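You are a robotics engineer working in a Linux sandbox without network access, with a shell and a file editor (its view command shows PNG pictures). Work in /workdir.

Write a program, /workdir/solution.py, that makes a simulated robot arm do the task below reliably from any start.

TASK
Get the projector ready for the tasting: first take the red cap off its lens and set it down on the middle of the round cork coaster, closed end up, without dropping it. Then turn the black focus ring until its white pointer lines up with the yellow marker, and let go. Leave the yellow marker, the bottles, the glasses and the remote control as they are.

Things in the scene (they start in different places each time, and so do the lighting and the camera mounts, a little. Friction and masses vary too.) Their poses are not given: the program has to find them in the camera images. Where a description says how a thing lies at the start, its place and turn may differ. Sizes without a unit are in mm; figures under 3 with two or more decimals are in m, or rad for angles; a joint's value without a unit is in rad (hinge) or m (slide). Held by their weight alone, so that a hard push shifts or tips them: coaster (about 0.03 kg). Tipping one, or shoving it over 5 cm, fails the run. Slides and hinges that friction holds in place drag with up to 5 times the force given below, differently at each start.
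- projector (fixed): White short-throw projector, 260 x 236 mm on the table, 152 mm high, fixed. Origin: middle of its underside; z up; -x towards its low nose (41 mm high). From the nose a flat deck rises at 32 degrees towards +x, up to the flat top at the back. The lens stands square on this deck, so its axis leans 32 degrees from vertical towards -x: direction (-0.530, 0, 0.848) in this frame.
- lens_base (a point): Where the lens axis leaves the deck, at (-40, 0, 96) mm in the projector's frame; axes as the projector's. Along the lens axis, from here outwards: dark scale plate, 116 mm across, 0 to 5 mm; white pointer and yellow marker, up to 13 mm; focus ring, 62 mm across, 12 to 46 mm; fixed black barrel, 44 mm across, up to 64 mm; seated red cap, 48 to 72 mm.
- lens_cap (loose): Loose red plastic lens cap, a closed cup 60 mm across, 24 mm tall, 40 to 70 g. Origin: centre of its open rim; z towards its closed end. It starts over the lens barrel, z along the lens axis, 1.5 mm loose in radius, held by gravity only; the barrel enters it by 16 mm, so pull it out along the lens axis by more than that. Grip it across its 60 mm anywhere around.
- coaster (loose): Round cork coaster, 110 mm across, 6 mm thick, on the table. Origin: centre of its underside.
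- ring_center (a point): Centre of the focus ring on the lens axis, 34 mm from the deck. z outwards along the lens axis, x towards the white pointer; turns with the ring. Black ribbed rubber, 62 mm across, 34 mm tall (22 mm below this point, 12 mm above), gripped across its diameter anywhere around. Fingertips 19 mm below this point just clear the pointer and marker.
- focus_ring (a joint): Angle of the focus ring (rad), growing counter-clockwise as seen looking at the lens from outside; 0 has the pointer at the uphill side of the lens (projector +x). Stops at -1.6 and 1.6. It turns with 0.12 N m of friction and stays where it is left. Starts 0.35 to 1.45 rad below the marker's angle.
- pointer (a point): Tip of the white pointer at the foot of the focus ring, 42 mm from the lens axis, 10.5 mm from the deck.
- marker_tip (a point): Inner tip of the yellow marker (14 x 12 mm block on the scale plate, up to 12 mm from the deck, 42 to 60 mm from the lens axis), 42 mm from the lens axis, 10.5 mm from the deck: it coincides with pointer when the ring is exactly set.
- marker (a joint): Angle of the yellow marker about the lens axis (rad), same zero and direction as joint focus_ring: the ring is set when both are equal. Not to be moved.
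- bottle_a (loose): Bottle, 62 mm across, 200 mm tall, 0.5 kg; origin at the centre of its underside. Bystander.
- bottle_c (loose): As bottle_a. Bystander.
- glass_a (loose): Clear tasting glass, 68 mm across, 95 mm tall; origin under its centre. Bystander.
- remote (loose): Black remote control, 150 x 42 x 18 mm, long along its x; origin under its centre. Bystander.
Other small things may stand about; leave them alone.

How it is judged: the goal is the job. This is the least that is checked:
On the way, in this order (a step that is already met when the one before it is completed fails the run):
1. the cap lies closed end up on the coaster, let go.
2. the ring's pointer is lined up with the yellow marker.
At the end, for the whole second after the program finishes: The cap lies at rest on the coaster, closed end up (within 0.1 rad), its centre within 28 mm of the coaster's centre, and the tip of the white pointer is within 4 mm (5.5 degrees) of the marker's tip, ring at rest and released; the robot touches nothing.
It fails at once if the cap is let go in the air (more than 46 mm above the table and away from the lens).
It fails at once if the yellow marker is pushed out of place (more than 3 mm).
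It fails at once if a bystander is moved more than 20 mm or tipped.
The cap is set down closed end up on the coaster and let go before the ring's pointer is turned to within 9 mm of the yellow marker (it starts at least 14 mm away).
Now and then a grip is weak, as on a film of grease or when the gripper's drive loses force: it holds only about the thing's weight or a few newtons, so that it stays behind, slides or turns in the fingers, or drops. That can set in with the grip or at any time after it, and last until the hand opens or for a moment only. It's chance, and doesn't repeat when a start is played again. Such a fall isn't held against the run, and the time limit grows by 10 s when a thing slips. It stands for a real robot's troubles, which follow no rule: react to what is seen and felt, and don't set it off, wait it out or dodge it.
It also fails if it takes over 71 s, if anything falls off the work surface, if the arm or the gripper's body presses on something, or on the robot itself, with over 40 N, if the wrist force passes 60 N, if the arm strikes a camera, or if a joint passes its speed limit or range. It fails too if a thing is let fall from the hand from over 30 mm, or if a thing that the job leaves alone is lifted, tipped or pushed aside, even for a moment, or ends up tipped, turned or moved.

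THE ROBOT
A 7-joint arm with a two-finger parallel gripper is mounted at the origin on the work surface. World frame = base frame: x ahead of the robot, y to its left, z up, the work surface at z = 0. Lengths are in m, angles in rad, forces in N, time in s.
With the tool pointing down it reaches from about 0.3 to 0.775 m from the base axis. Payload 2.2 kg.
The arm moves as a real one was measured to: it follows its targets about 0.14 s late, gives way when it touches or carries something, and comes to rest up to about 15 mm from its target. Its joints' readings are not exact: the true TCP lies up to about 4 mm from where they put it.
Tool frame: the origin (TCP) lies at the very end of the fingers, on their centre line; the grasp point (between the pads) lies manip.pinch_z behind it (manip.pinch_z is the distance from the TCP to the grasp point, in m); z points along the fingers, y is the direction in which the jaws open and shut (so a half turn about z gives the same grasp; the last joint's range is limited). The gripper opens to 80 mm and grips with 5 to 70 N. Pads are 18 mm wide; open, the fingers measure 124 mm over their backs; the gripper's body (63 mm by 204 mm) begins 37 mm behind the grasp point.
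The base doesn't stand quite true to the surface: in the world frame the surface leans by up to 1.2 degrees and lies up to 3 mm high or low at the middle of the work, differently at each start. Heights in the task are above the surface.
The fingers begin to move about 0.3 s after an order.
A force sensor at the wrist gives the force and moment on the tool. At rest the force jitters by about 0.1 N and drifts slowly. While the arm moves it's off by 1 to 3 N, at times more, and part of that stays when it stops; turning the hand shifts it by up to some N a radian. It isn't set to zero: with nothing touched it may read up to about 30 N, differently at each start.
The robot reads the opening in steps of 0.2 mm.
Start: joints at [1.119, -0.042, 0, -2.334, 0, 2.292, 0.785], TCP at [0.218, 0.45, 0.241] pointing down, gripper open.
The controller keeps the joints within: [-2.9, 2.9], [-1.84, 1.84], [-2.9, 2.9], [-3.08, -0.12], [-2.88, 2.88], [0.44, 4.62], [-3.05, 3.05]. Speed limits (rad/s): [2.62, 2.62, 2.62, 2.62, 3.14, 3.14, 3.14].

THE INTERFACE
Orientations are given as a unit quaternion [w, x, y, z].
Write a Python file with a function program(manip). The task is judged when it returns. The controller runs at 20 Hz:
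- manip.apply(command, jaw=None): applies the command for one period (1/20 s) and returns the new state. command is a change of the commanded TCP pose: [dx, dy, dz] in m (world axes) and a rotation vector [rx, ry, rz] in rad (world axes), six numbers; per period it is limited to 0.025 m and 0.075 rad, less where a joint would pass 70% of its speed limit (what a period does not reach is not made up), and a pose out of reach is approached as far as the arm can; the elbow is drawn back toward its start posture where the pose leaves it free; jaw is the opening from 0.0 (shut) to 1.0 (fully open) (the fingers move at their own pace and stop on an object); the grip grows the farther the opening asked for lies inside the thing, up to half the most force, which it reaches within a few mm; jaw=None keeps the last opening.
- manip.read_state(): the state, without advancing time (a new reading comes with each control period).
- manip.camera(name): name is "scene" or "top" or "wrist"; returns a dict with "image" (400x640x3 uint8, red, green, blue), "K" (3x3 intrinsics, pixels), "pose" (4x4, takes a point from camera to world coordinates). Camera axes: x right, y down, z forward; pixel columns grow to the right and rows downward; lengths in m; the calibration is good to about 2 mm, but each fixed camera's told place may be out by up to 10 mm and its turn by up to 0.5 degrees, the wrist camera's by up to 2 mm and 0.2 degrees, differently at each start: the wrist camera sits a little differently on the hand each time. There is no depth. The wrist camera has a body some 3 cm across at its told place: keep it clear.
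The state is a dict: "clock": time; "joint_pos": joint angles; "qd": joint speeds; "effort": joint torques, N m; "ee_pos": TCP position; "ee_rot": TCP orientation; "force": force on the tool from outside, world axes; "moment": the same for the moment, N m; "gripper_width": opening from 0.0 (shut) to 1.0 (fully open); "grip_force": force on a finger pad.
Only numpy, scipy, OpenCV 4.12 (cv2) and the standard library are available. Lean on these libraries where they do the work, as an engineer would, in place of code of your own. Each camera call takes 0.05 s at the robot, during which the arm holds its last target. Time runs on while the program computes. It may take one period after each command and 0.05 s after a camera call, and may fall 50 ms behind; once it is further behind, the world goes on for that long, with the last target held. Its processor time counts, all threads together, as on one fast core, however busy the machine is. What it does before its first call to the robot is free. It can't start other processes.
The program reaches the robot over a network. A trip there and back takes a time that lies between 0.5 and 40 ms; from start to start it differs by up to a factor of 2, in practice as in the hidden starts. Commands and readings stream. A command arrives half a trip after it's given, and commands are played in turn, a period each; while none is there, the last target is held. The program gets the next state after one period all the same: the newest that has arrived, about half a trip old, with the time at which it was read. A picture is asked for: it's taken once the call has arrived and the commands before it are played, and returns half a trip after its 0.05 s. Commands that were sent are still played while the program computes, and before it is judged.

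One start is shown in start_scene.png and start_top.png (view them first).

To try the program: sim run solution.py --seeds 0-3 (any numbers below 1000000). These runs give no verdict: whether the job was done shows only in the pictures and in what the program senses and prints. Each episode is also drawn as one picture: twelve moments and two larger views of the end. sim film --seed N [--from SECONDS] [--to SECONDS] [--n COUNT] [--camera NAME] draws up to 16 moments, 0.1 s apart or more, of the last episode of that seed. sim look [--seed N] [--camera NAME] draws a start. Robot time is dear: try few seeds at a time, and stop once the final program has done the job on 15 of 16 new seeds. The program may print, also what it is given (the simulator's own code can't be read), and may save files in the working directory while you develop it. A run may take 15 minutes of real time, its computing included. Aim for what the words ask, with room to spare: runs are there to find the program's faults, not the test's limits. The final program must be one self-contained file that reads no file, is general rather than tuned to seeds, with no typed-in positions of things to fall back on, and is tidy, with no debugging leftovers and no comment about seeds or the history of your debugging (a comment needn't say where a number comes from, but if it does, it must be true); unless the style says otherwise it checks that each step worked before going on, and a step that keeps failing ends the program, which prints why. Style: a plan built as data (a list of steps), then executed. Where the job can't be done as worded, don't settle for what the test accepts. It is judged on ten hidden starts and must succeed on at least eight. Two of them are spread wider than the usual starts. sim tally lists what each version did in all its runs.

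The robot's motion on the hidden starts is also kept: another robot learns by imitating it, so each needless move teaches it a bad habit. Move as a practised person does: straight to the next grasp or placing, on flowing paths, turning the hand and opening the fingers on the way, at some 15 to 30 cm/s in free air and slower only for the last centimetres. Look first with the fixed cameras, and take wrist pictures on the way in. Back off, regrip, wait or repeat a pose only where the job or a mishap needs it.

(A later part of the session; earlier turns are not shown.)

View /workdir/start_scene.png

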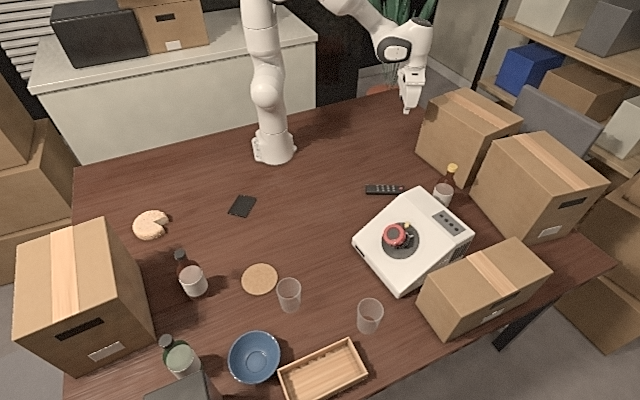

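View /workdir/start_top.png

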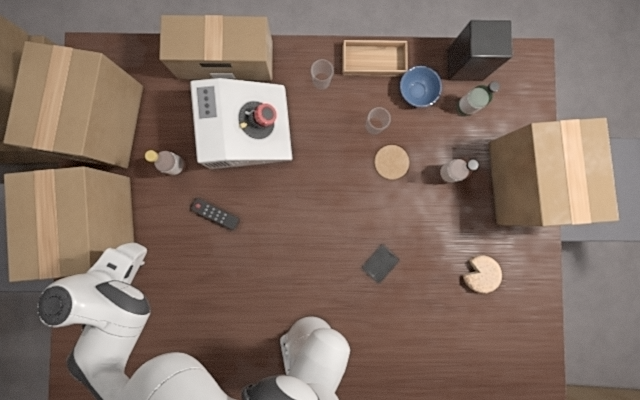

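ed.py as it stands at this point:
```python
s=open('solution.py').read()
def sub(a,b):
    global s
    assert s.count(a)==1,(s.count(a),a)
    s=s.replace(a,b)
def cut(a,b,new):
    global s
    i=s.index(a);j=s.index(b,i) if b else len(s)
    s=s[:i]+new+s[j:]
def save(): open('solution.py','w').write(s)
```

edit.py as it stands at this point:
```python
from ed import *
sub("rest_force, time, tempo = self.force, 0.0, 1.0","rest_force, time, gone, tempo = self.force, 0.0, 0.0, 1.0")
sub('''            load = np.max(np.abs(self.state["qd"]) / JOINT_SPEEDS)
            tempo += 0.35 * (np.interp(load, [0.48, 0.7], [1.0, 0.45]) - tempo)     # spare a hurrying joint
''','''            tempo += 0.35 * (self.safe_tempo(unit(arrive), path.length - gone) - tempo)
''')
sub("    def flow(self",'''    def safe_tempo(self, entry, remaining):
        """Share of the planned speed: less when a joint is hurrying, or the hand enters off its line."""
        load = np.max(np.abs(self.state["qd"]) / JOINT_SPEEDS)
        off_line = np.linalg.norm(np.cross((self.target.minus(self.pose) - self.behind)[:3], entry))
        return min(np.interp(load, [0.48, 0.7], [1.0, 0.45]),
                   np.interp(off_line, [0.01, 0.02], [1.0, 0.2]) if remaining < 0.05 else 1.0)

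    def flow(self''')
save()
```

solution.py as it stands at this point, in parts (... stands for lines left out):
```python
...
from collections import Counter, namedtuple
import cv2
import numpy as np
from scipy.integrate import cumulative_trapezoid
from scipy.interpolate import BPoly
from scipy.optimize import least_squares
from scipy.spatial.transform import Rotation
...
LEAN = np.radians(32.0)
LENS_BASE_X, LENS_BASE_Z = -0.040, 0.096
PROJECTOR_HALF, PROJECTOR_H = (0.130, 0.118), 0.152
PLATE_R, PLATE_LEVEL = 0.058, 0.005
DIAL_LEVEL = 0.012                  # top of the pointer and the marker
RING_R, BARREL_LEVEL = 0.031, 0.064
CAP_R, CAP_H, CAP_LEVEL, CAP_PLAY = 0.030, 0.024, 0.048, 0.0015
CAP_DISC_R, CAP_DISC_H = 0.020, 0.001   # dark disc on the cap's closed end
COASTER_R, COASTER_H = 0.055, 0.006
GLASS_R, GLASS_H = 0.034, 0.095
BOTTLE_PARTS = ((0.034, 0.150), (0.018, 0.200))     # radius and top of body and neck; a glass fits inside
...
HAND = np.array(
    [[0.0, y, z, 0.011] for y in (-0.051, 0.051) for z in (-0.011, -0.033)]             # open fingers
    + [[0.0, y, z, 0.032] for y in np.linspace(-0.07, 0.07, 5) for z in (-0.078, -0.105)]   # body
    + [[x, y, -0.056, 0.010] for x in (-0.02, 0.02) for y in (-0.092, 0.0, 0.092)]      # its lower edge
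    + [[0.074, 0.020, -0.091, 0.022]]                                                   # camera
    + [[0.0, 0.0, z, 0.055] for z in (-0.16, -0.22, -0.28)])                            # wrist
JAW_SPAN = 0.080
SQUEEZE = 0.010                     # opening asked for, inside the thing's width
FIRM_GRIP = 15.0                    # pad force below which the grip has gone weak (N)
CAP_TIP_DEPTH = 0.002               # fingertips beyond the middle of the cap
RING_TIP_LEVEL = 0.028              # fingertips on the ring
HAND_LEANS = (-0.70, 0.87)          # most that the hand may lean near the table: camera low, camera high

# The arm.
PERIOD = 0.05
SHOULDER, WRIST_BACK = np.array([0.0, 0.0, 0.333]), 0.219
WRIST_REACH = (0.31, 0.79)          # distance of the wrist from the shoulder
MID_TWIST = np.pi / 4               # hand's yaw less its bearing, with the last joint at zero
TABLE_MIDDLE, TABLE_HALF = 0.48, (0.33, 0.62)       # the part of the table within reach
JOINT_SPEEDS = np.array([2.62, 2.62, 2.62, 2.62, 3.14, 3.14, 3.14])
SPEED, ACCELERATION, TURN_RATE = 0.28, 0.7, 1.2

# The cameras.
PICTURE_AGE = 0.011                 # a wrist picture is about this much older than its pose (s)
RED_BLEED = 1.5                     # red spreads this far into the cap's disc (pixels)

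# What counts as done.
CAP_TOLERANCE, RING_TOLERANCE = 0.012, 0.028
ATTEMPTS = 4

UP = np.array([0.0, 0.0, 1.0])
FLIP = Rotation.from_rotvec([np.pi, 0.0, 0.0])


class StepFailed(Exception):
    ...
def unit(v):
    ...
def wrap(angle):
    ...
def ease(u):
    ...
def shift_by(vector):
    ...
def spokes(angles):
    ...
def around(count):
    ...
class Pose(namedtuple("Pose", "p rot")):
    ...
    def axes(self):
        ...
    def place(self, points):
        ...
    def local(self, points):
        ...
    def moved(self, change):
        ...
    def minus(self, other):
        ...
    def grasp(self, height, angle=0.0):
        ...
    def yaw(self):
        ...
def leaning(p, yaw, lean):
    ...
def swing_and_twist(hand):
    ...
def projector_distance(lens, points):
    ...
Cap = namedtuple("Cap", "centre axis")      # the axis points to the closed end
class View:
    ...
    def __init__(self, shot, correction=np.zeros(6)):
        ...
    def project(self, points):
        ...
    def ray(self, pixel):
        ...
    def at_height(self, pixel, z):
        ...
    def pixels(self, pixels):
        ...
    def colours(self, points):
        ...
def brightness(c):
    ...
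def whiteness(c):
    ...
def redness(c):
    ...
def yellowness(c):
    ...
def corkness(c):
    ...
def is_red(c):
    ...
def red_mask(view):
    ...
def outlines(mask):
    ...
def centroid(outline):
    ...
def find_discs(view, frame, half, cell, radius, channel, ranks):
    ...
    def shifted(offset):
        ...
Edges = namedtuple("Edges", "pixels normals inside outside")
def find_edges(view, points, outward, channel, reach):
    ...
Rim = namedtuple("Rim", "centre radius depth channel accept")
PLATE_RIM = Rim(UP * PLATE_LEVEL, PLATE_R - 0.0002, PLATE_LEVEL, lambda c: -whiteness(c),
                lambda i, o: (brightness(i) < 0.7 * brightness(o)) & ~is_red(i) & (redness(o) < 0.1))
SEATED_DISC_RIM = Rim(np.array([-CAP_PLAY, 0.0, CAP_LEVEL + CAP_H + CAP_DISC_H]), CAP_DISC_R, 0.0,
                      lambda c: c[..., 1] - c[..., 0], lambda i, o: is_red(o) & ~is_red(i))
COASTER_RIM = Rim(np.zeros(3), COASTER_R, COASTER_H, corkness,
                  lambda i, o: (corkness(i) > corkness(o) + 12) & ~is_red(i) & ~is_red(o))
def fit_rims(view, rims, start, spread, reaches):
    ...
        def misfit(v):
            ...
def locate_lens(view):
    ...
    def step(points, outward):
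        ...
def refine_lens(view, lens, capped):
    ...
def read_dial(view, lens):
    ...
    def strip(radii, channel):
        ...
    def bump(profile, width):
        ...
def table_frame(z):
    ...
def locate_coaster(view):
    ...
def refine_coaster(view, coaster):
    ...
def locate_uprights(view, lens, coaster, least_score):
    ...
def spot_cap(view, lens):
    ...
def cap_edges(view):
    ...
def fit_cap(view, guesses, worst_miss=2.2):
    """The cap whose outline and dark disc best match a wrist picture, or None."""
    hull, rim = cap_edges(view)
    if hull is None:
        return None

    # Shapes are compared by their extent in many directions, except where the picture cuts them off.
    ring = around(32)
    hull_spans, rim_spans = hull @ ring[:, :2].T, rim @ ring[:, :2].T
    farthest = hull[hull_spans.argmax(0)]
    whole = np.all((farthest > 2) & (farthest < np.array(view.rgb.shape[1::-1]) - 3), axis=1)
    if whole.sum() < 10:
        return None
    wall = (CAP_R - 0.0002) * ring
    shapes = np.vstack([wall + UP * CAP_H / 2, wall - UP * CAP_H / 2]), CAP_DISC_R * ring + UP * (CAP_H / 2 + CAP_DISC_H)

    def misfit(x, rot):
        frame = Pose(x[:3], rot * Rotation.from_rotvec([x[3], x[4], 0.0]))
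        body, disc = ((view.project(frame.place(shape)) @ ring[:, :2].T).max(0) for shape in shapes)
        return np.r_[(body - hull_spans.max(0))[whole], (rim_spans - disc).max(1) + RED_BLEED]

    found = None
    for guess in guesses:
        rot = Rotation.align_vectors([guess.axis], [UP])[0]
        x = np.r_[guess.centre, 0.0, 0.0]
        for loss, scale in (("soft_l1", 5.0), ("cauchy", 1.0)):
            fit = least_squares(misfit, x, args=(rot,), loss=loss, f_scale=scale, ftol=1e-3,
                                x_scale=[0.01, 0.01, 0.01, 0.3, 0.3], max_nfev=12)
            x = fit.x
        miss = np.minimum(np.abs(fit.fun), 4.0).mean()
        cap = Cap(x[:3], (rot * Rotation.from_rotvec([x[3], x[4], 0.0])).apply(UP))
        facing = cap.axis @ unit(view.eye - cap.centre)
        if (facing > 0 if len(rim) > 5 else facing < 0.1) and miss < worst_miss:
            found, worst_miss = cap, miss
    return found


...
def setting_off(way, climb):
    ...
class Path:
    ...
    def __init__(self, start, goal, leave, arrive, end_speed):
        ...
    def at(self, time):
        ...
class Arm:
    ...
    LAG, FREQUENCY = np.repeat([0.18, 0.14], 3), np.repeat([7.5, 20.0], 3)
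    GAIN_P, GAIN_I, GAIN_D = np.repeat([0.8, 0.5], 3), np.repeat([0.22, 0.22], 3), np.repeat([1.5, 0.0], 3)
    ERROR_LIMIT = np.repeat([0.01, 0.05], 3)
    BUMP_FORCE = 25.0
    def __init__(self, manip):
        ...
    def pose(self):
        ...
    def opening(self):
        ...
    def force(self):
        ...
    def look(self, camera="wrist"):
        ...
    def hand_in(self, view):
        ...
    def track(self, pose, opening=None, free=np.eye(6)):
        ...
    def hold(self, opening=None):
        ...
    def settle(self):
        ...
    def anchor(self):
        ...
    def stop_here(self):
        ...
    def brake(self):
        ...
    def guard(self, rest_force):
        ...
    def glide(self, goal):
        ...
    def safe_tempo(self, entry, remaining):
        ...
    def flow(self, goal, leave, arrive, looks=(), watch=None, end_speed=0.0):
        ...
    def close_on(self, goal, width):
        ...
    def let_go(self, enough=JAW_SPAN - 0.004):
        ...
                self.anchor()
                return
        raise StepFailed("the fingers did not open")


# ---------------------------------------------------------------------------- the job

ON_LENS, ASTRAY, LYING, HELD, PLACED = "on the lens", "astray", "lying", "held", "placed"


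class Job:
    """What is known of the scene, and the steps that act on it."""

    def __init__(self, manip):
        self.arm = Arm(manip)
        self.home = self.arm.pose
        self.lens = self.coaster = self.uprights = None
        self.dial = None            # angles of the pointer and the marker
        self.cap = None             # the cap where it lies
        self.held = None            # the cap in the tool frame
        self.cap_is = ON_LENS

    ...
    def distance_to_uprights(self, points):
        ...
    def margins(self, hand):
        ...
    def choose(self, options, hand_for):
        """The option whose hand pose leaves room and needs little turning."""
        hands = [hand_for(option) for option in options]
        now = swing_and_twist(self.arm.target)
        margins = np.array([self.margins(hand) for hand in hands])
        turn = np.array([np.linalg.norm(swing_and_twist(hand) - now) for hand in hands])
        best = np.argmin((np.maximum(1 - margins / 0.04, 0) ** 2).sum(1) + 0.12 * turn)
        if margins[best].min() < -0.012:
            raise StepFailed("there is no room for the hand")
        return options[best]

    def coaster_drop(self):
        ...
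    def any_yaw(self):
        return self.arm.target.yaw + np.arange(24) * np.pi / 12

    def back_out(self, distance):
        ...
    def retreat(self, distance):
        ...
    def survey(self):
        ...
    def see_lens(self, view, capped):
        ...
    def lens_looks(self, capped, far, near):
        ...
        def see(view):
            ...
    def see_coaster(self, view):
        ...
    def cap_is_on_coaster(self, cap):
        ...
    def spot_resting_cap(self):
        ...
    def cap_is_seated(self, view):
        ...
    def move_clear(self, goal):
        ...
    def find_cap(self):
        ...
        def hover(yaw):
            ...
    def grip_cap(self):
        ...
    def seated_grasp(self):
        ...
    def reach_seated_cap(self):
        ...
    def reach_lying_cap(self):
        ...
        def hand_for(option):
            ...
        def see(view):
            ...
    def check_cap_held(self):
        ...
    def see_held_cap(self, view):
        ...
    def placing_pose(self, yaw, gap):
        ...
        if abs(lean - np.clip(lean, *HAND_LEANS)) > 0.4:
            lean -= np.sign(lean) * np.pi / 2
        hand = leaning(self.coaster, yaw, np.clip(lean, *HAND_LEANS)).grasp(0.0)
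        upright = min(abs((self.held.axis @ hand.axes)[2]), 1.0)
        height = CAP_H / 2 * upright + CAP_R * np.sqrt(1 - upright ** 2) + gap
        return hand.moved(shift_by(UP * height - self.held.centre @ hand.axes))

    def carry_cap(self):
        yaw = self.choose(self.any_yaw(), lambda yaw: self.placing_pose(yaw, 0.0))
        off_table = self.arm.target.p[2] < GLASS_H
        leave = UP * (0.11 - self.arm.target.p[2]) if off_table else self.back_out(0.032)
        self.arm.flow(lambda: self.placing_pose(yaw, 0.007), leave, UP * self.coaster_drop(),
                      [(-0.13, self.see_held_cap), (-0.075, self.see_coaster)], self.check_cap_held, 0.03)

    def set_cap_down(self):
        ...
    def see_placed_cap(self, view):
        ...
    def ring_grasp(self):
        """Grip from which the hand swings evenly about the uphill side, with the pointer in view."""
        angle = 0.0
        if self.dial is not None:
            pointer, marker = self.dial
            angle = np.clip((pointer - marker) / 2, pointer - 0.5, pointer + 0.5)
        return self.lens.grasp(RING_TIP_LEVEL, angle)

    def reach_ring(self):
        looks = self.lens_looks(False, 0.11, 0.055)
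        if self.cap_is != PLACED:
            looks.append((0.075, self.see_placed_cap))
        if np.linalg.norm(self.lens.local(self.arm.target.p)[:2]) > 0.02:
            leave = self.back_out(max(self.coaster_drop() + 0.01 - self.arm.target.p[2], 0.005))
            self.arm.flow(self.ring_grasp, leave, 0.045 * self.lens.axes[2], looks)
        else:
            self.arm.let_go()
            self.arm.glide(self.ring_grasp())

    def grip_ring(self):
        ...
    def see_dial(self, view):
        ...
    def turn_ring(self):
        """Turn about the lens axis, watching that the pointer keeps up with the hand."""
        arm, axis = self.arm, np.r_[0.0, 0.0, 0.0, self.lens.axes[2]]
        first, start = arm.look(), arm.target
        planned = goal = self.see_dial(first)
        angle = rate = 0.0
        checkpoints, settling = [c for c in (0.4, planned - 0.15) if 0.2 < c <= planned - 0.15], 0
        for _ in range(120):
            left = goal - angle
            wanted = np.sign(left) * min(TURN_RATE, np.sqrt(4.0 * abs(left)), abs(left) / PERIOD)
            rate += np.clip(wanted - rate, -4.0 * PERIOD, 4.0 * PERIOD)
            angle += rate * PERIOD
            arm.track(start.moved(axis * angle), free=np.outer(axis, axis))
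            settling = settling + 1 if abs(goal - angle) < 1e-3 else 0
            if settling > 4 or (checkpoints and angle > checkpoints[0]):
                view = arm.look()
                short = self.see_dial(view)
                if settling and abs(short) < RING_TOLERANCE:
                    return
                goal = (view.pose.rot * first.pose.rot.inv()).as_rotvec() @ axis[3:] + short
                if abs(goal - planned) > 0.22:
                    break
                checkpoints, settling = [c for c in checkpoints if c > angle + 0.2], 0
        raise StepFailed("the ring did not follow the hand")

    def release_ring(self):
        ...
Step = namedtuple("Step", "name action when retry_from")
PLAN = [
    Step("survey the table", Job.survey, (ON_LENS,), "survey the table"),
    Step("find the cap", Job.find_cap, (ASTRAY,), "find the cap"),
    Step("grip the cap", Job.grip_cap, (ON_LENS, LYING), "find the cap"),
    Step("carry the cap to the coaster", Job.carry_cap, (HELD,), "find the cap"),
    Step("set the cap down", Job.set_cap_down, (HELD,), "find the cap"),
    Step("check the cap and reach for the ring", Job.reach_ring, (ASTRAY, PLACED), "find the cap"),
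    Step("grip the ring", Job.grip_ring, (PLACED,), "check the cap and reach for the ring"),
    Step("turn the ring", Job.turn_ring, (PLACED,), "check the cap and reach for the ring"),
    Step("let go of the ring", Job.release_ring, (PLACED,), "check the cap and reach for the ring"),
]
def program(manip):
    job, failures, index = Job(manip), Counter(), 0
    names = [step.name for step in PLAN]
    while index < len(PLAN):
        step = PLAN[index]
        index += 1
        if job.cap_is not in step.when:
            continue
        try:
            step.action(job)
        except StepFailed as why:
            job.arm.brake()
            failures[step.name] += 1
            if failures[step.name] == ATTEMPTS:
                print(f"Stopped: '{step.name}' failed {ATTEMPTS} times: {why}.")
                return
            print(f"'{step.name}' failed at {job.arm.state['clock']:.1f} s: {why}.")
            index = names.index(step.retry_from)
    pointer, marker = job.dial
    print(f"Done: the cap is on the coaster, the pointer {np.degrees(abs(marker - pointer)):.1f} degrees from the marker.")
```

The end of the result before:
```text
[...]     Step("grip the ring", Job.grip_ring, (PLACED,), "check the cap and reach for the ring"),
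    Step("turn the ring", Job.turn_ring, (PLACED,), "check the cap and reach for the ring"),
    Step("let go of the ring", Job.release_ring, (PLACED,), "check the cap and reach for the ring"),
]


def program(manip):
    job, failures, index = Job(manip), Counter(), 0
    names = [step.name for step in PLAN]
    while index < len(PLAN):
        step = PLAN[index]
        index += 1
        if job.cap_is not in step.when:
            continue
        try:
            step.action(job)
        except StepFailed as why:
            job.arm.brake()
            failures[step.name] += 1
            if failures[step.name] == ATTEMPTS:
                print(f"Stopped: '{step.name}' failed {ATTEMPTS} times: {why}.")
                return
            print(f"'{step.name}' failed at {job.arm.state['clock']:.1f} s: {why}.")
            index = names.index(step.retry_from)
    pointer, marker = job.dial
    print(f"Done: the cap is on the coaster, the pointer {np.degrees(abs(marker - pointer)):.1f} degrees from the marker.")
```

```bash
cd /workdir; grep -c . solution.py; grep -o '^ *def [a-z_]*' solution.py | sort | uniq -d; cat > v14.py <<'E'
from solution import *
import pickle
np.set_printoptions(precision=3,suppress=True,linewidth=200)
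ev=pickle.load(open('data/s139.pkl','rb'));C=[e for e in ev if e[0]=='c']
class M:
    def read_state(s):return C[0][3]
    def camera(s,n):return [e for e in C if e[1]==n][0][2]
j=Job(M());j.survey();print(j.coaster,[u-j.coaster[:2] for u in j.uprights if np.linalg.norm(u-j.coaster[:2])<.22])
for y in np.arange(-2,3,.26):
    m=j.margins(leaning(j.coaster,y,0).grasp(.01));print(round(y,2),m.min().round(3),m.argmin(),(np.maximum(1-m/.04,0)**2).sum().round(2))
E
python3 v14.py; sim film --seed 139 --from 6.5 --to 9 --n 6 --camera top
```

View /workdir/pics/film_38_139.png

```text
857
        def see
    def __init__
[ 0.592 -0.316  0.006] [array([-0.04 , -0.122]), array([0.089, 0.091]), array([ 0.158, -0.002])]
-2.0 0.008 20 0.94
-1.74 -0.003 20 1.76
-1.48 -0.002 20 2.1
-1.22 -0.002 14 3.58
-0.96 -0.011 14 6.25
-0.7 -0.008 4 8.76
-0.44 -0.008 17 8.98
-0.18 -0.009 16 6.58
0.08 -0.004 16 3.31
0.34 0.015 16 1.1
0.6 0.012 20 0.52
0.86 -0.002 20 1.09
1.12 -0.005 20 1.46
1.38 0.004 20 1.41
1.64 0.02 20 1.1
1.9 -0.001 19 2.8
2.16 -0.011 19 5.86
2.42 -0.008 12 8.61
2.68 -0.009 16 9.31
2.94 -0.008 17 8.07
picture: /workdir/pics/part_1_139.png
```

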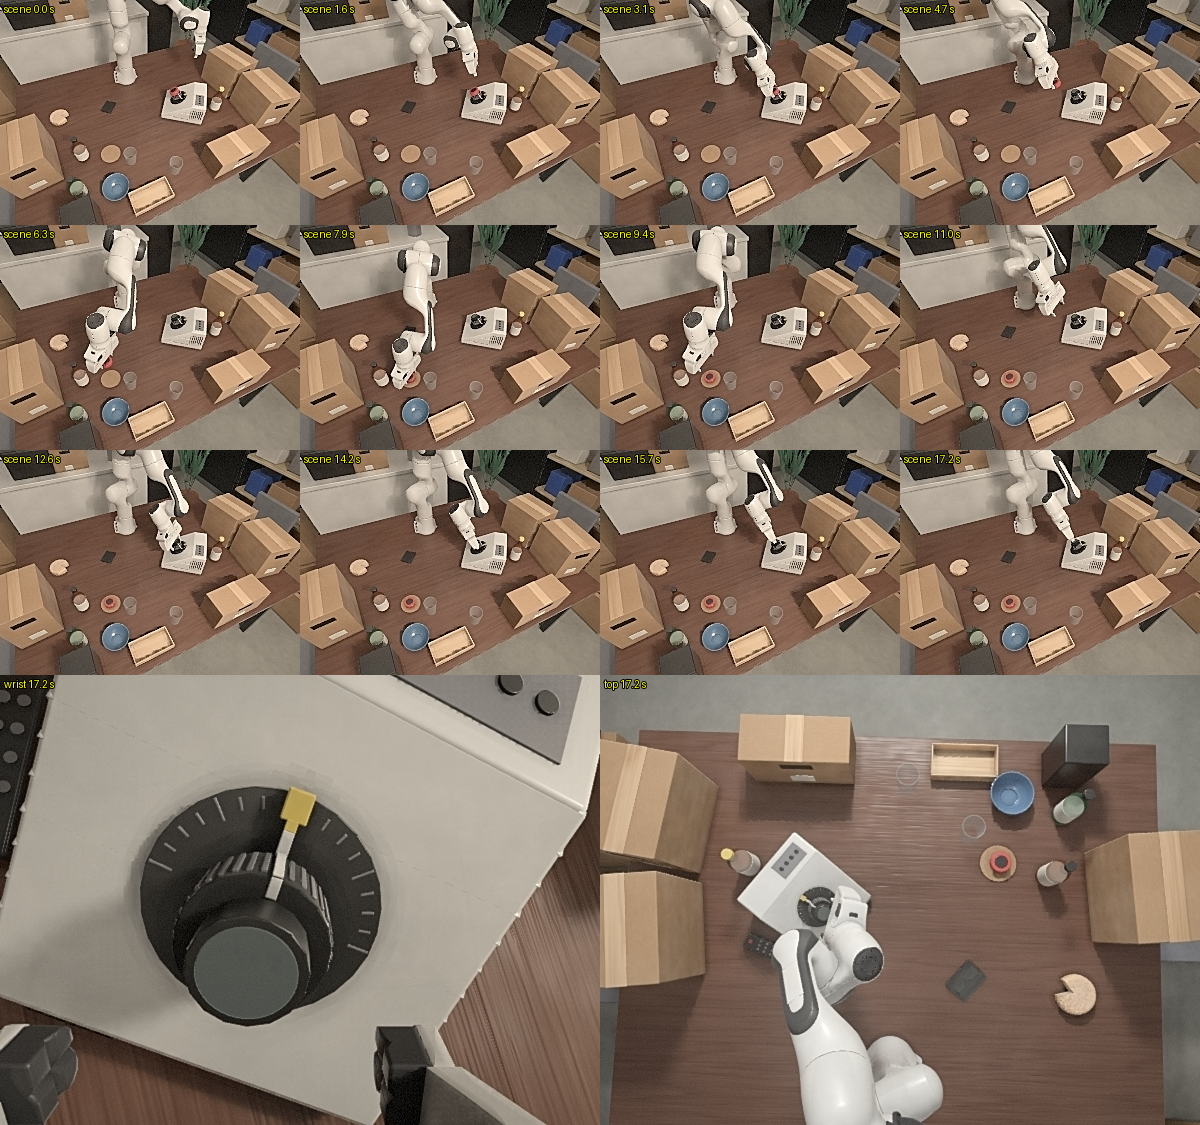

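```bash
cd /workdir; cat > edit.py <<'E'
from ed import *
sub("np.arange(24) * np.pi / 12","np.arange(36) * np.pi / 18")
sub("(np.maximum(1 - margins / 0.04, 0) ** 2).sum(1)","2 * (np.maximum(1 - margins / 0.04, 0) ** 3).sum(1)")
sub("CAP_TIP_DEPTH = 0.002","CAP_TIP_DEPTH = 0.003")
sub("HAND_LEANS = (","RING_LEAD = 0.018                   # a fast turn of the ring ends about this much short (rad)\nHAND_LEANS = (")
sub("planned = goal = self.see_dial(first)","planned = goal = self.see_dial(first) + RING_LEAD")
sub('''                goal = (view.pose.rot * first.pose.rot.inv()).as_rotvec() @ axis[3:] + short
''','''                turned = (view.pose.rot * first.pose.rot.inv()).as_rotvec() @ axis[3:]
                goal = turned + short + (0.0 if settling else RING_LEAD)
''')
sub('''    shapes = np.vstack([wall + UP * CAP_H / 2, wall - UP * CAP_H / 2]), CAP_DISC_R * ring + UP * (CAP_H / 2 + CAP_DISC_H)
''','''    shapes = (np.vstack([wall + UP * CAP_H / 2, wall - UP * CAP_H / 2]),
              CAP_DISC_R * ring + UP * (CAP_H / 2 + CAP_DISC_H))
''')
sub('''    pointer, marker = job.dial
    print(f"Done: the cap is on the coaster, the pointer {np.degrees(abs(marker - pointer)):.1f} degrees from the marker.")''','''    miss = np.degrees(abs(job.dial[1] - job.dial[0]))
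    print(f"Done: the cap is on the coaster, and the pointer is {miss:.1f} degrees from the marker.")''')
sub('''ON_LENS, ASTRAY, LYING, HELD, PLACED = "on the lens", "astray", "lying", "held", "placed"''','''# States of the cap. It is unchecked from leaving the hand until a picture has shown where it is.
ON_LENS, UNCHECKED, LYING, HELD, PLACED = "on the lens", "unchecked", "lying", "held", "placed"''')
sub('''        self.dial = None            # angles''','''        self.dial = None            # angles''')
sub("        self.lens = self.coaster = self.uprights = None\n","""        self.lens = None            # frame at the lens's base: z along its axis, x uphill
        self.coaster = None         # centre of its top
        self.uprights = None        # places of the glasses and bottles
""")
sub("    def reach_ring(self):\n",'''    def reach_ring(self):
        """Go to the ring, checking the cap on the way up; at the ring already, turn back for a new grip."""
''')
sub("    def carry_cap(self):\n",'''    def carry_cap(self):
        """Pull the cap off along the lens axis (or lift it off the table) and bring it just above the coaster."""
''')
sub("ATTEMPTS = 4","ATTEMPTS = 4                        # per step")
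import ed; ed.s=ed.s.replace("ASTRAY","UNCHECKED")
save()
E
python3 edit.py; grep -n -e DBG -e 'print(' solution.py; awk 'length>120{print FNR": "length}' solution.py; sed -n '/^def refine_lens/,/^def cap_edges/p;/^class Arm/,/^# ---.*the job/p' solution.py | head -330; sim run solution.py --seeds 5000-5007
```

```text
1062:                print(f"Stopped: '{step.name}' failed {ATTEMPTS} times: {why}.")
1064:            print(f"'{step.name}' failed at {job.arm.state['clock']:.1f} s: {why}.")
1067:    print(f"Done: the cap is on the coaster, and the pointer is {miss:.1f} degrees from the marker.")
def refine_lens(view, lens, capped):
    """Lens frame from a wrist picture, or None if the lens does not show well."""
    plate = Pose(lens.place(UP * PLATE_LEVEL), lens.rot)
    centres, _ = find_discs(view, plate, (0.036, 0.036), 0.003, PLATE_R, PLATE_RIM.channel, slice(8, 22))
    start = np.r_[lens.p + centres[0] - plate.p, lens.yaw, np.arccos(lens.axes[2, 2])]
    if capped:
        rims, spread = [PLATE_RIM, SEATED_DISC_RIM], [0.02, 0.02, 0.01, 0.1, 0.003]
    else:
        rims, spread = [PLATE_RIM], [0.02, 0.02, 0.005, 0.002, 0.002]
    fitted, share = fit_rims(view, rims, start, spread, (14, 6, 3))
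    return fitted if share > 0.3 else None


def read_dial(view, lens):
    """Angles of the pointer and the marker about the lens axis, or None."""
    angles = np.arange(-1.9, 1.9, 0.005)

    def strip(radii, channel):
        points = lens.place(UP * DIAL_LEVEL + radii[:, None, None] * spokes(angles))
        return channel(view.colours(points))

    def bump(profile, width):
        """Middle and height of the best stretch that stands above both its sides."""
        smooth = cv2.blur(profile[None], (int(width * 0.6) | 1, 1))[0]
        height = smooth - np.maximum(np.roll(smooth, width), np.roll(smooth, -width))
        peak = 2 * width + height[2 * width:-2 * width].argmax()
        near = slice(peak - width, peak + width + 1)
        weight = np.clip((profile[near] - smooth[peak]) / max(height[peak], 1e-6) + 0.7, 0, 0.4)
        return angles[near] @ weight / max(weight.sum(), 1e-6), height[peak]

    white = np.sort(strip(np.linspace(0.036, 0.0405, 6), lambda c: np.log(whiteness(c) + 20)), 0)[1]
    yellow = strip(np.linspace(0.049, 0.056, 6), yellowness).mean(0)
    (pointer, whiter), (marker, yellower) = bump(white, 32), bump(yellow, 52)
    return (pointer, marker) if whiter > 0.3 and yellower > 0.1 else None


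def table_frame(z):
    """Middle of the part of the table that the arm can reach, at height z."""
    return leaning([TABLE_MIDDLE, 0.0, z], 0.0, 0.0)


def locate_coaster(view):
    """Centre of the coaster's top from a fixed camera, or None. The whole rim must show."""
    centres, scores = find_discs(view, table_frame(COASTER_H), TABLE_HALF, 0.004, COASTER_R, corkness, slice(1, 2))
    return centres[0] if scores[0] > 16 else None


def refine_coaster(view, coaster):
    """Centre of the coaster's top from a wrist picture, or None."""
    centres, _ = find_discs(view, leaning(coaster, 0.0, 0.0), (0.036, 0.036), 0.003,
                            COASTER_R, corkness, slice(12, 22))
    start = np.r_[centres[0], 0.0, 0.0]
    fitted, share = fit_rims(view, [COASTER_RIM], start, [0.02, 0.02, 0.003, 0.001, 0.001], (10, 3))
    return fitted.p if share > 0.3 else None


def locate_uprights(view, lens, coaster, least_score):
    """Places (x, y) of the glasses and bottles, which show as pale discs or rings."""
    centres, scores = find_discs(view, table_frame(GLASS_H), TABLE_HALF, 0.003, GLASS_R + 0.002,
                                 lambda c: np.log(whiteness(c) + 10), slice(4, 15))
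    centres = centres[scores > least_score] * [1, 1, 0]
    apart = np.linalg.norm(centres - coaster, axis=1) > COASTER_R + 0.02
    return centres[apart & (projector_distance(lens, centres) > 0.015), :2]


def spot_cap(view, lens):
    """Rough centre of a cap that lies anywhere: where its line of sight nears the table or projector."""
    for outline in outlines(red_mask(view)):
        middle = centroid(outline)
        ray = view.ray(middle)
        depths = np.arange(0.05, 1.8, 0.004)
        points = view.eye + depths[:, None] * ray
        first = np.argmax(np.minimum(points[:, 2], projector_distance(lens, points)) < CAP_H / 2)
        radius = depths[first] * max(np.linalg.norm(view.ray(p) - ray) for p in outline[:, 0])
        if 0.6 < radius / CAP_R < 1.5 and np.linalg.norm(points[first, :2]) < 0.9:
            return points[first]
    return None


def cap_edges(view):
class Arm:
    """Follows reference poses, correcting the sag and friction of the arm from its readings.

    The error is taken against a lagging copy of the reference, so the arm's delay is not fought.
    Each constant has three values for position and three for orientation.
    """

    LAG, FREQUENCY = np.repeat([0.18, 0.14], 3), np.repeat([7.5, 20.0], 3)
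    GAIN_P, GAIN_I, GAIN_D = np.repeat([0.8, 0.5], 3), np.repeat([0.22, 0.22], 3), np.repeat([1.5, 0.0], 3)
    ERROR_LIMIT = np.repeat([0.01, 0.05], 3)
    BUMP_FORCE = 25.0

    def __init__(self, manip):
        self.manip = manip
        self.state = manip.read_state()
        self.anchor()
        camera = self.look().pose
        self.hand_in_camera = Pose(camera.local(self.pose.p), camera.rot.inv() * self.pose.rot)

    @property
    def pose(self):
        return Pose(np.array(self.state["ee_pos"]), Rotation.from_quat(np.roll(self.state["ee_rot"], -1)))

    @property
    def opening(self):
        return self.state["gripper_width"] * JAW_SPAN

    @property
    def force(self):
        return np.array(self.state["force"])

    def look(self, camera="wrist"):
        shot = self.manip.camera(camera)
        if camera != "wrist":
            return View(shot)
        velocity = self.pace + shift_by(np.cross(self.pace[3:], shot["pose"][:3, 3] - self.pose.p))
        return View(shot, -PICTURE_AGE * velocity)

    def hand_in(self, view):
        """Pose of the hand at the moment of a wrist picture."""
        return Pose(view.pose.place(self.hand_in_camera.p), view.pose.rot * self.hand_in_camera.rot)

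    def track(self, pose, opening=None, free=np.eye(6)):
        """One period towards `pose`. Errors are corrected only in the directions `free`."""
        move = pose.minus(self.target)
        error = np.clip(self.target.minus(self.pose) - self.behind, -self.ERROR_LIMIT, self.ERROR_LIMIT)
        speed = max(np.linalg.norm(move[:3]) / PERIOD, 0.6 * np.linalg.norm(self.pace[:3]))
        weight = 1 / (1 + (speed / 0.13) ** 2)      # the lag is known too poorly to correct much at speed
        push = weight * (self.GAIN_P * error + self.GAIN_D * (error - self.error))
        command = move + free @ (weight * self.GAIN_I * error + push - self.push)
        clock = self.state["clock"]
        self.state = self.manip.apply(command, None if opening is None else opening / JAW_SPAN)

        elapsed = max(self.state["clock"] - clock, 0.0)
        count = max(round(elapsed / PERIOD), 1)
        dt = elapsed / count
        pull = dt * self.FREQUENCY ** 2
        for _ in range(count):
            self.pace = (self.pace + pull * self.behind) / (1 + pull * self.LAG)
            self.behind = self.behind - dt * self.pace
        self.behind = self.behind + move
        self.target, self.move, self.error, self.push = pose, move, error, push

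    def hold(self, opening=None):
        """One period without moving the command, for when the hand touches something."""
        self.track(self.target, opening, np.zeros((6, 6)))

    def settle(self):
        """Let the arm catch up with its reference."""
        for _ in range(3):
            self.track(self.target)

    def anchor(self):
        """Make the pose that the hand has come to the new reference."""
        self.target = self.pose
        self.move, self.behind, self.pace, self.error, self.push = np.zeros((5, 6))

    def stop_here(self):
        """Take back the motion that the arm has not yet carried out."""
        self.track(self.pose, free=np.zeros((6, 6)))
        self.anchor()

    def brake(self):
        while np.linalg.norm(self.move * [1, 1, 1, 0.2, 0.2, 0.2]) > 0.001:
            self.track(self.target.moved(0.65 * self.move))

    def guard(self, rest_force):
        if np.linalg.norm(self.force - rest_force) > self.BUMP_FORCE:
            self.stop_here()
            raise StepFailed("the hand ran into something")

    def glide(self, goal):
        """A short straight move."""
        start, change, rest_force = self.target, goal.minus(self.target), self.force
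        distance, angle = np.linalg.norm(change.reshape(2, 3), axis=1)
        duration = max(np.sqrt(6 * distance / ACCELERATION), 1.5 * distance / SPEED, 1.5 * angle / TURN_RATE)
        count = int(duration / PERIOD) + 1
        for k in range(count):
            self.track(start.moved(change * ease((k + 1) / count)))
            self.guard(rest_force)

    def safe_tempo(self, entry, remaining):
        """Share of the planned speed: less when a joint is hurrying, or the hand enters off its line."""
        load = np.max(np.abs(self.state["qd"]) / JOINT_SPEEDS)
        off_line = np.linalg.norm(np.cross((self.target.minus(self.pose) - self.behind)[:3], entry))
        return min(np.interp(load, [0.48, 0.7], [1.0, 0.45]),
                   np.interp(off_line, [0.01, 0.02], [1.0, 0.2]) if remaining < 0.05 else 1.0)

    def flow(self, goal, leave, arrive, looks=(), watch=None, end_speed=0.0):
        """Move to goal() in one sweep: out along `leave`, in against `arrive`.

        `looks` holds (distance, function): a wrist picture is taken that far along the path
        (negative: before its end) and handed to the function, which may change goal().
        `watch` is called in every period.
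        """
        planned = goal()
        path = Path(self.target, planned, leave, arrive, end_speed)
        looks = sorted(((d if d > 0 else path.length + d, see) for d, see in looks), key=lambda look: look[0])
        shift, shift_rate = np.zeros((2, 6))        # blends in the changes of the goal
        rest_force, time, gone, tempo = self.force, 0.0, 0.0, 1.0
        while time < path.duration:
            tempo += 0.35 * (self.safe_tempo(unit(arrive), path.length - gone) - tempo)
            time += tempo * PERIOD
            shift_rate += 0.12 * (goal().minus(planned) - shift) - 0.6 * shift_rate
            shift += shift_rate
            gone, pose = path.at(time)
            self.track(pose.moved(shift))
            self.guard(rest_force)
            if watch:
                watch()
            if looks and gone >= looks[0][0]:
                looks.pop(0)[1](self.look())

    def close_on(self, goal, width):
        """Close the fingers while the arm settles at `goal`, and check the grip."""
        for _ in range(20):
            if np.linalg.norm(goal.p - self.pose.p) < 0.009:
                break
            self.track(goal)
        else:
            raise StepFailed("the hand did not get to the grasp")
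        for _ in range(30):
            before = self.opening
            if before > width + 0.006:
                self.track(goal, width - SQUEEZE)
            else:
                self.hold(width - SQUEEZE)
                if abs(self.opening - before) < 0.0006:
                    break
        self.anchor()
        if abs(self.opening - width) > 0.004:
            raise StepFailed(f"the fingers closed to {self.opening * 1e3:.0f} mm, not {width * 1e3:.0f} mm")

    def let_go(self, enough=JAW_SPAN - 0.004):
        """Open the fingers, and return once they are `enough` apart."""
        for _ in range(30):
            self.hold(JAW_SPAN)
            if self.opening > enough:
                self.anchor()
                return
        raise StepFailed("the fingers did not open")


# ---------------------------------------------------------------------------- the job
seed 5000: ran (15.99 s)
  peaks (forces smoothed over 0.04 s; joint_speed as a share of its limit): {'wrist_N': 8.52, 'joint_speed': 0.58}
  printed:
    'carry the cap to the coaster' failed at 4.6 s: the grip went weak with the cap still on the lens.
    Done: the cap is on the coaster, and the pointer is 1.1 degrees from the marker.
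seed 5001: ran (17.98 s)
  peaks (forces smoothed over 0.04 s; joint_speed as a share of its limit): {'wrist_N': 10.12, 'joint_speed': 0.46}
  printed:
    'turn the ring' failed at 12.5 s: the ring did not follow the hand.
    'turn the ring' failed at 14.1 s: the pointer and the marker were not both seen.
    'turn the ring' failed at 15.4 s: the pointer and the marker were not both seen.
    Stopped: 'turn the ring' failed 4 times: the pointer and the marker were not both seen.
seed 5002: ran (15.84 s)
  peaks (forces smoothed over 0.04 s; joint_speed as a share of its limit): {'wrist_N': 11.58, 'joint_speed': 0.66}
  printed:
    'carry the cap to the coaster' failed at 4.1 s: the grip went weak with the cap still on the lens.
    Done: the cap is on the coaster, and the pointer is 0.6 degrees from the marker.
seed 5003: ran (15.44 s)
  peaks (forces smoothed over 0.04 s; joint_speed as a share of its limit): {'wrist_N': 9.43, 'joint_speed': 0.6}
  printed:
    Done: the cap is on the coaster, and the pointer is 0.6 degrees from the marker.
seed 5004: ran (16.09 s)
  peaks (forces smoothed over 0.04 s; joint_speed as a share of its limit): {'wrist_N': 10.27, 'joint_speed': 0.58}
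  printed:
    Done: the cap is on the coaster, and the pointer is 0.6 degrees from the marker.
seed 5005: ran (15.06 s)
  peaks (forces smoothed over 0.04 s; joint_speed as a share of its limit): {'wrist_N': 15.77, 'joint_speed': 0.53}
  printed:
    Done: the cap is on the coaster, and the pointer is 1.3 degrees from the marker.
seed 5006: ran (14.75 s)
  peaks (forces smoothed over 0.04 s; joint_speed as a share of its limit): {'wrist_N': 9.7, 'joint_speed': 0.57}
  printed:
    Done: the cap is on the coaster, and the pointer is 0.5 degrees from the marker.
seed 5007: ran (15.72 s, 0.09 s of it while the program computed)
  peaks (forces smoothed over 0.04 s; joint_speed as a share of its limit): {'wrist_N': 12.46, 'joint_speed': 0.44}
  printed:
    Done: the cap is on the coaster, and the pointer is 0.4 degrees from the marker.
seed 5000 drawn, picture: /workdir/pics/film_46_5000.png
seed 5001 drawn, picture: /workdir/pics/film_46_5001.png
seed 5002 drawn, picture: /workdir/pics/film_46_5002.png
seed 5003 drawn, picture: /workdir/pics/film_46_5003.png
seed 5004 drawn, picture: /workdir/pics/film_46_5004.png
seed 5005 drawn, picture: /workdir/pics/film_46_5005.png
seed 5006 drawn, picture: /workdir/pics/film_46_5006.png
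seed 5007 drawn, picture: /workdir/pics/film_46_5007.png
8 run
```

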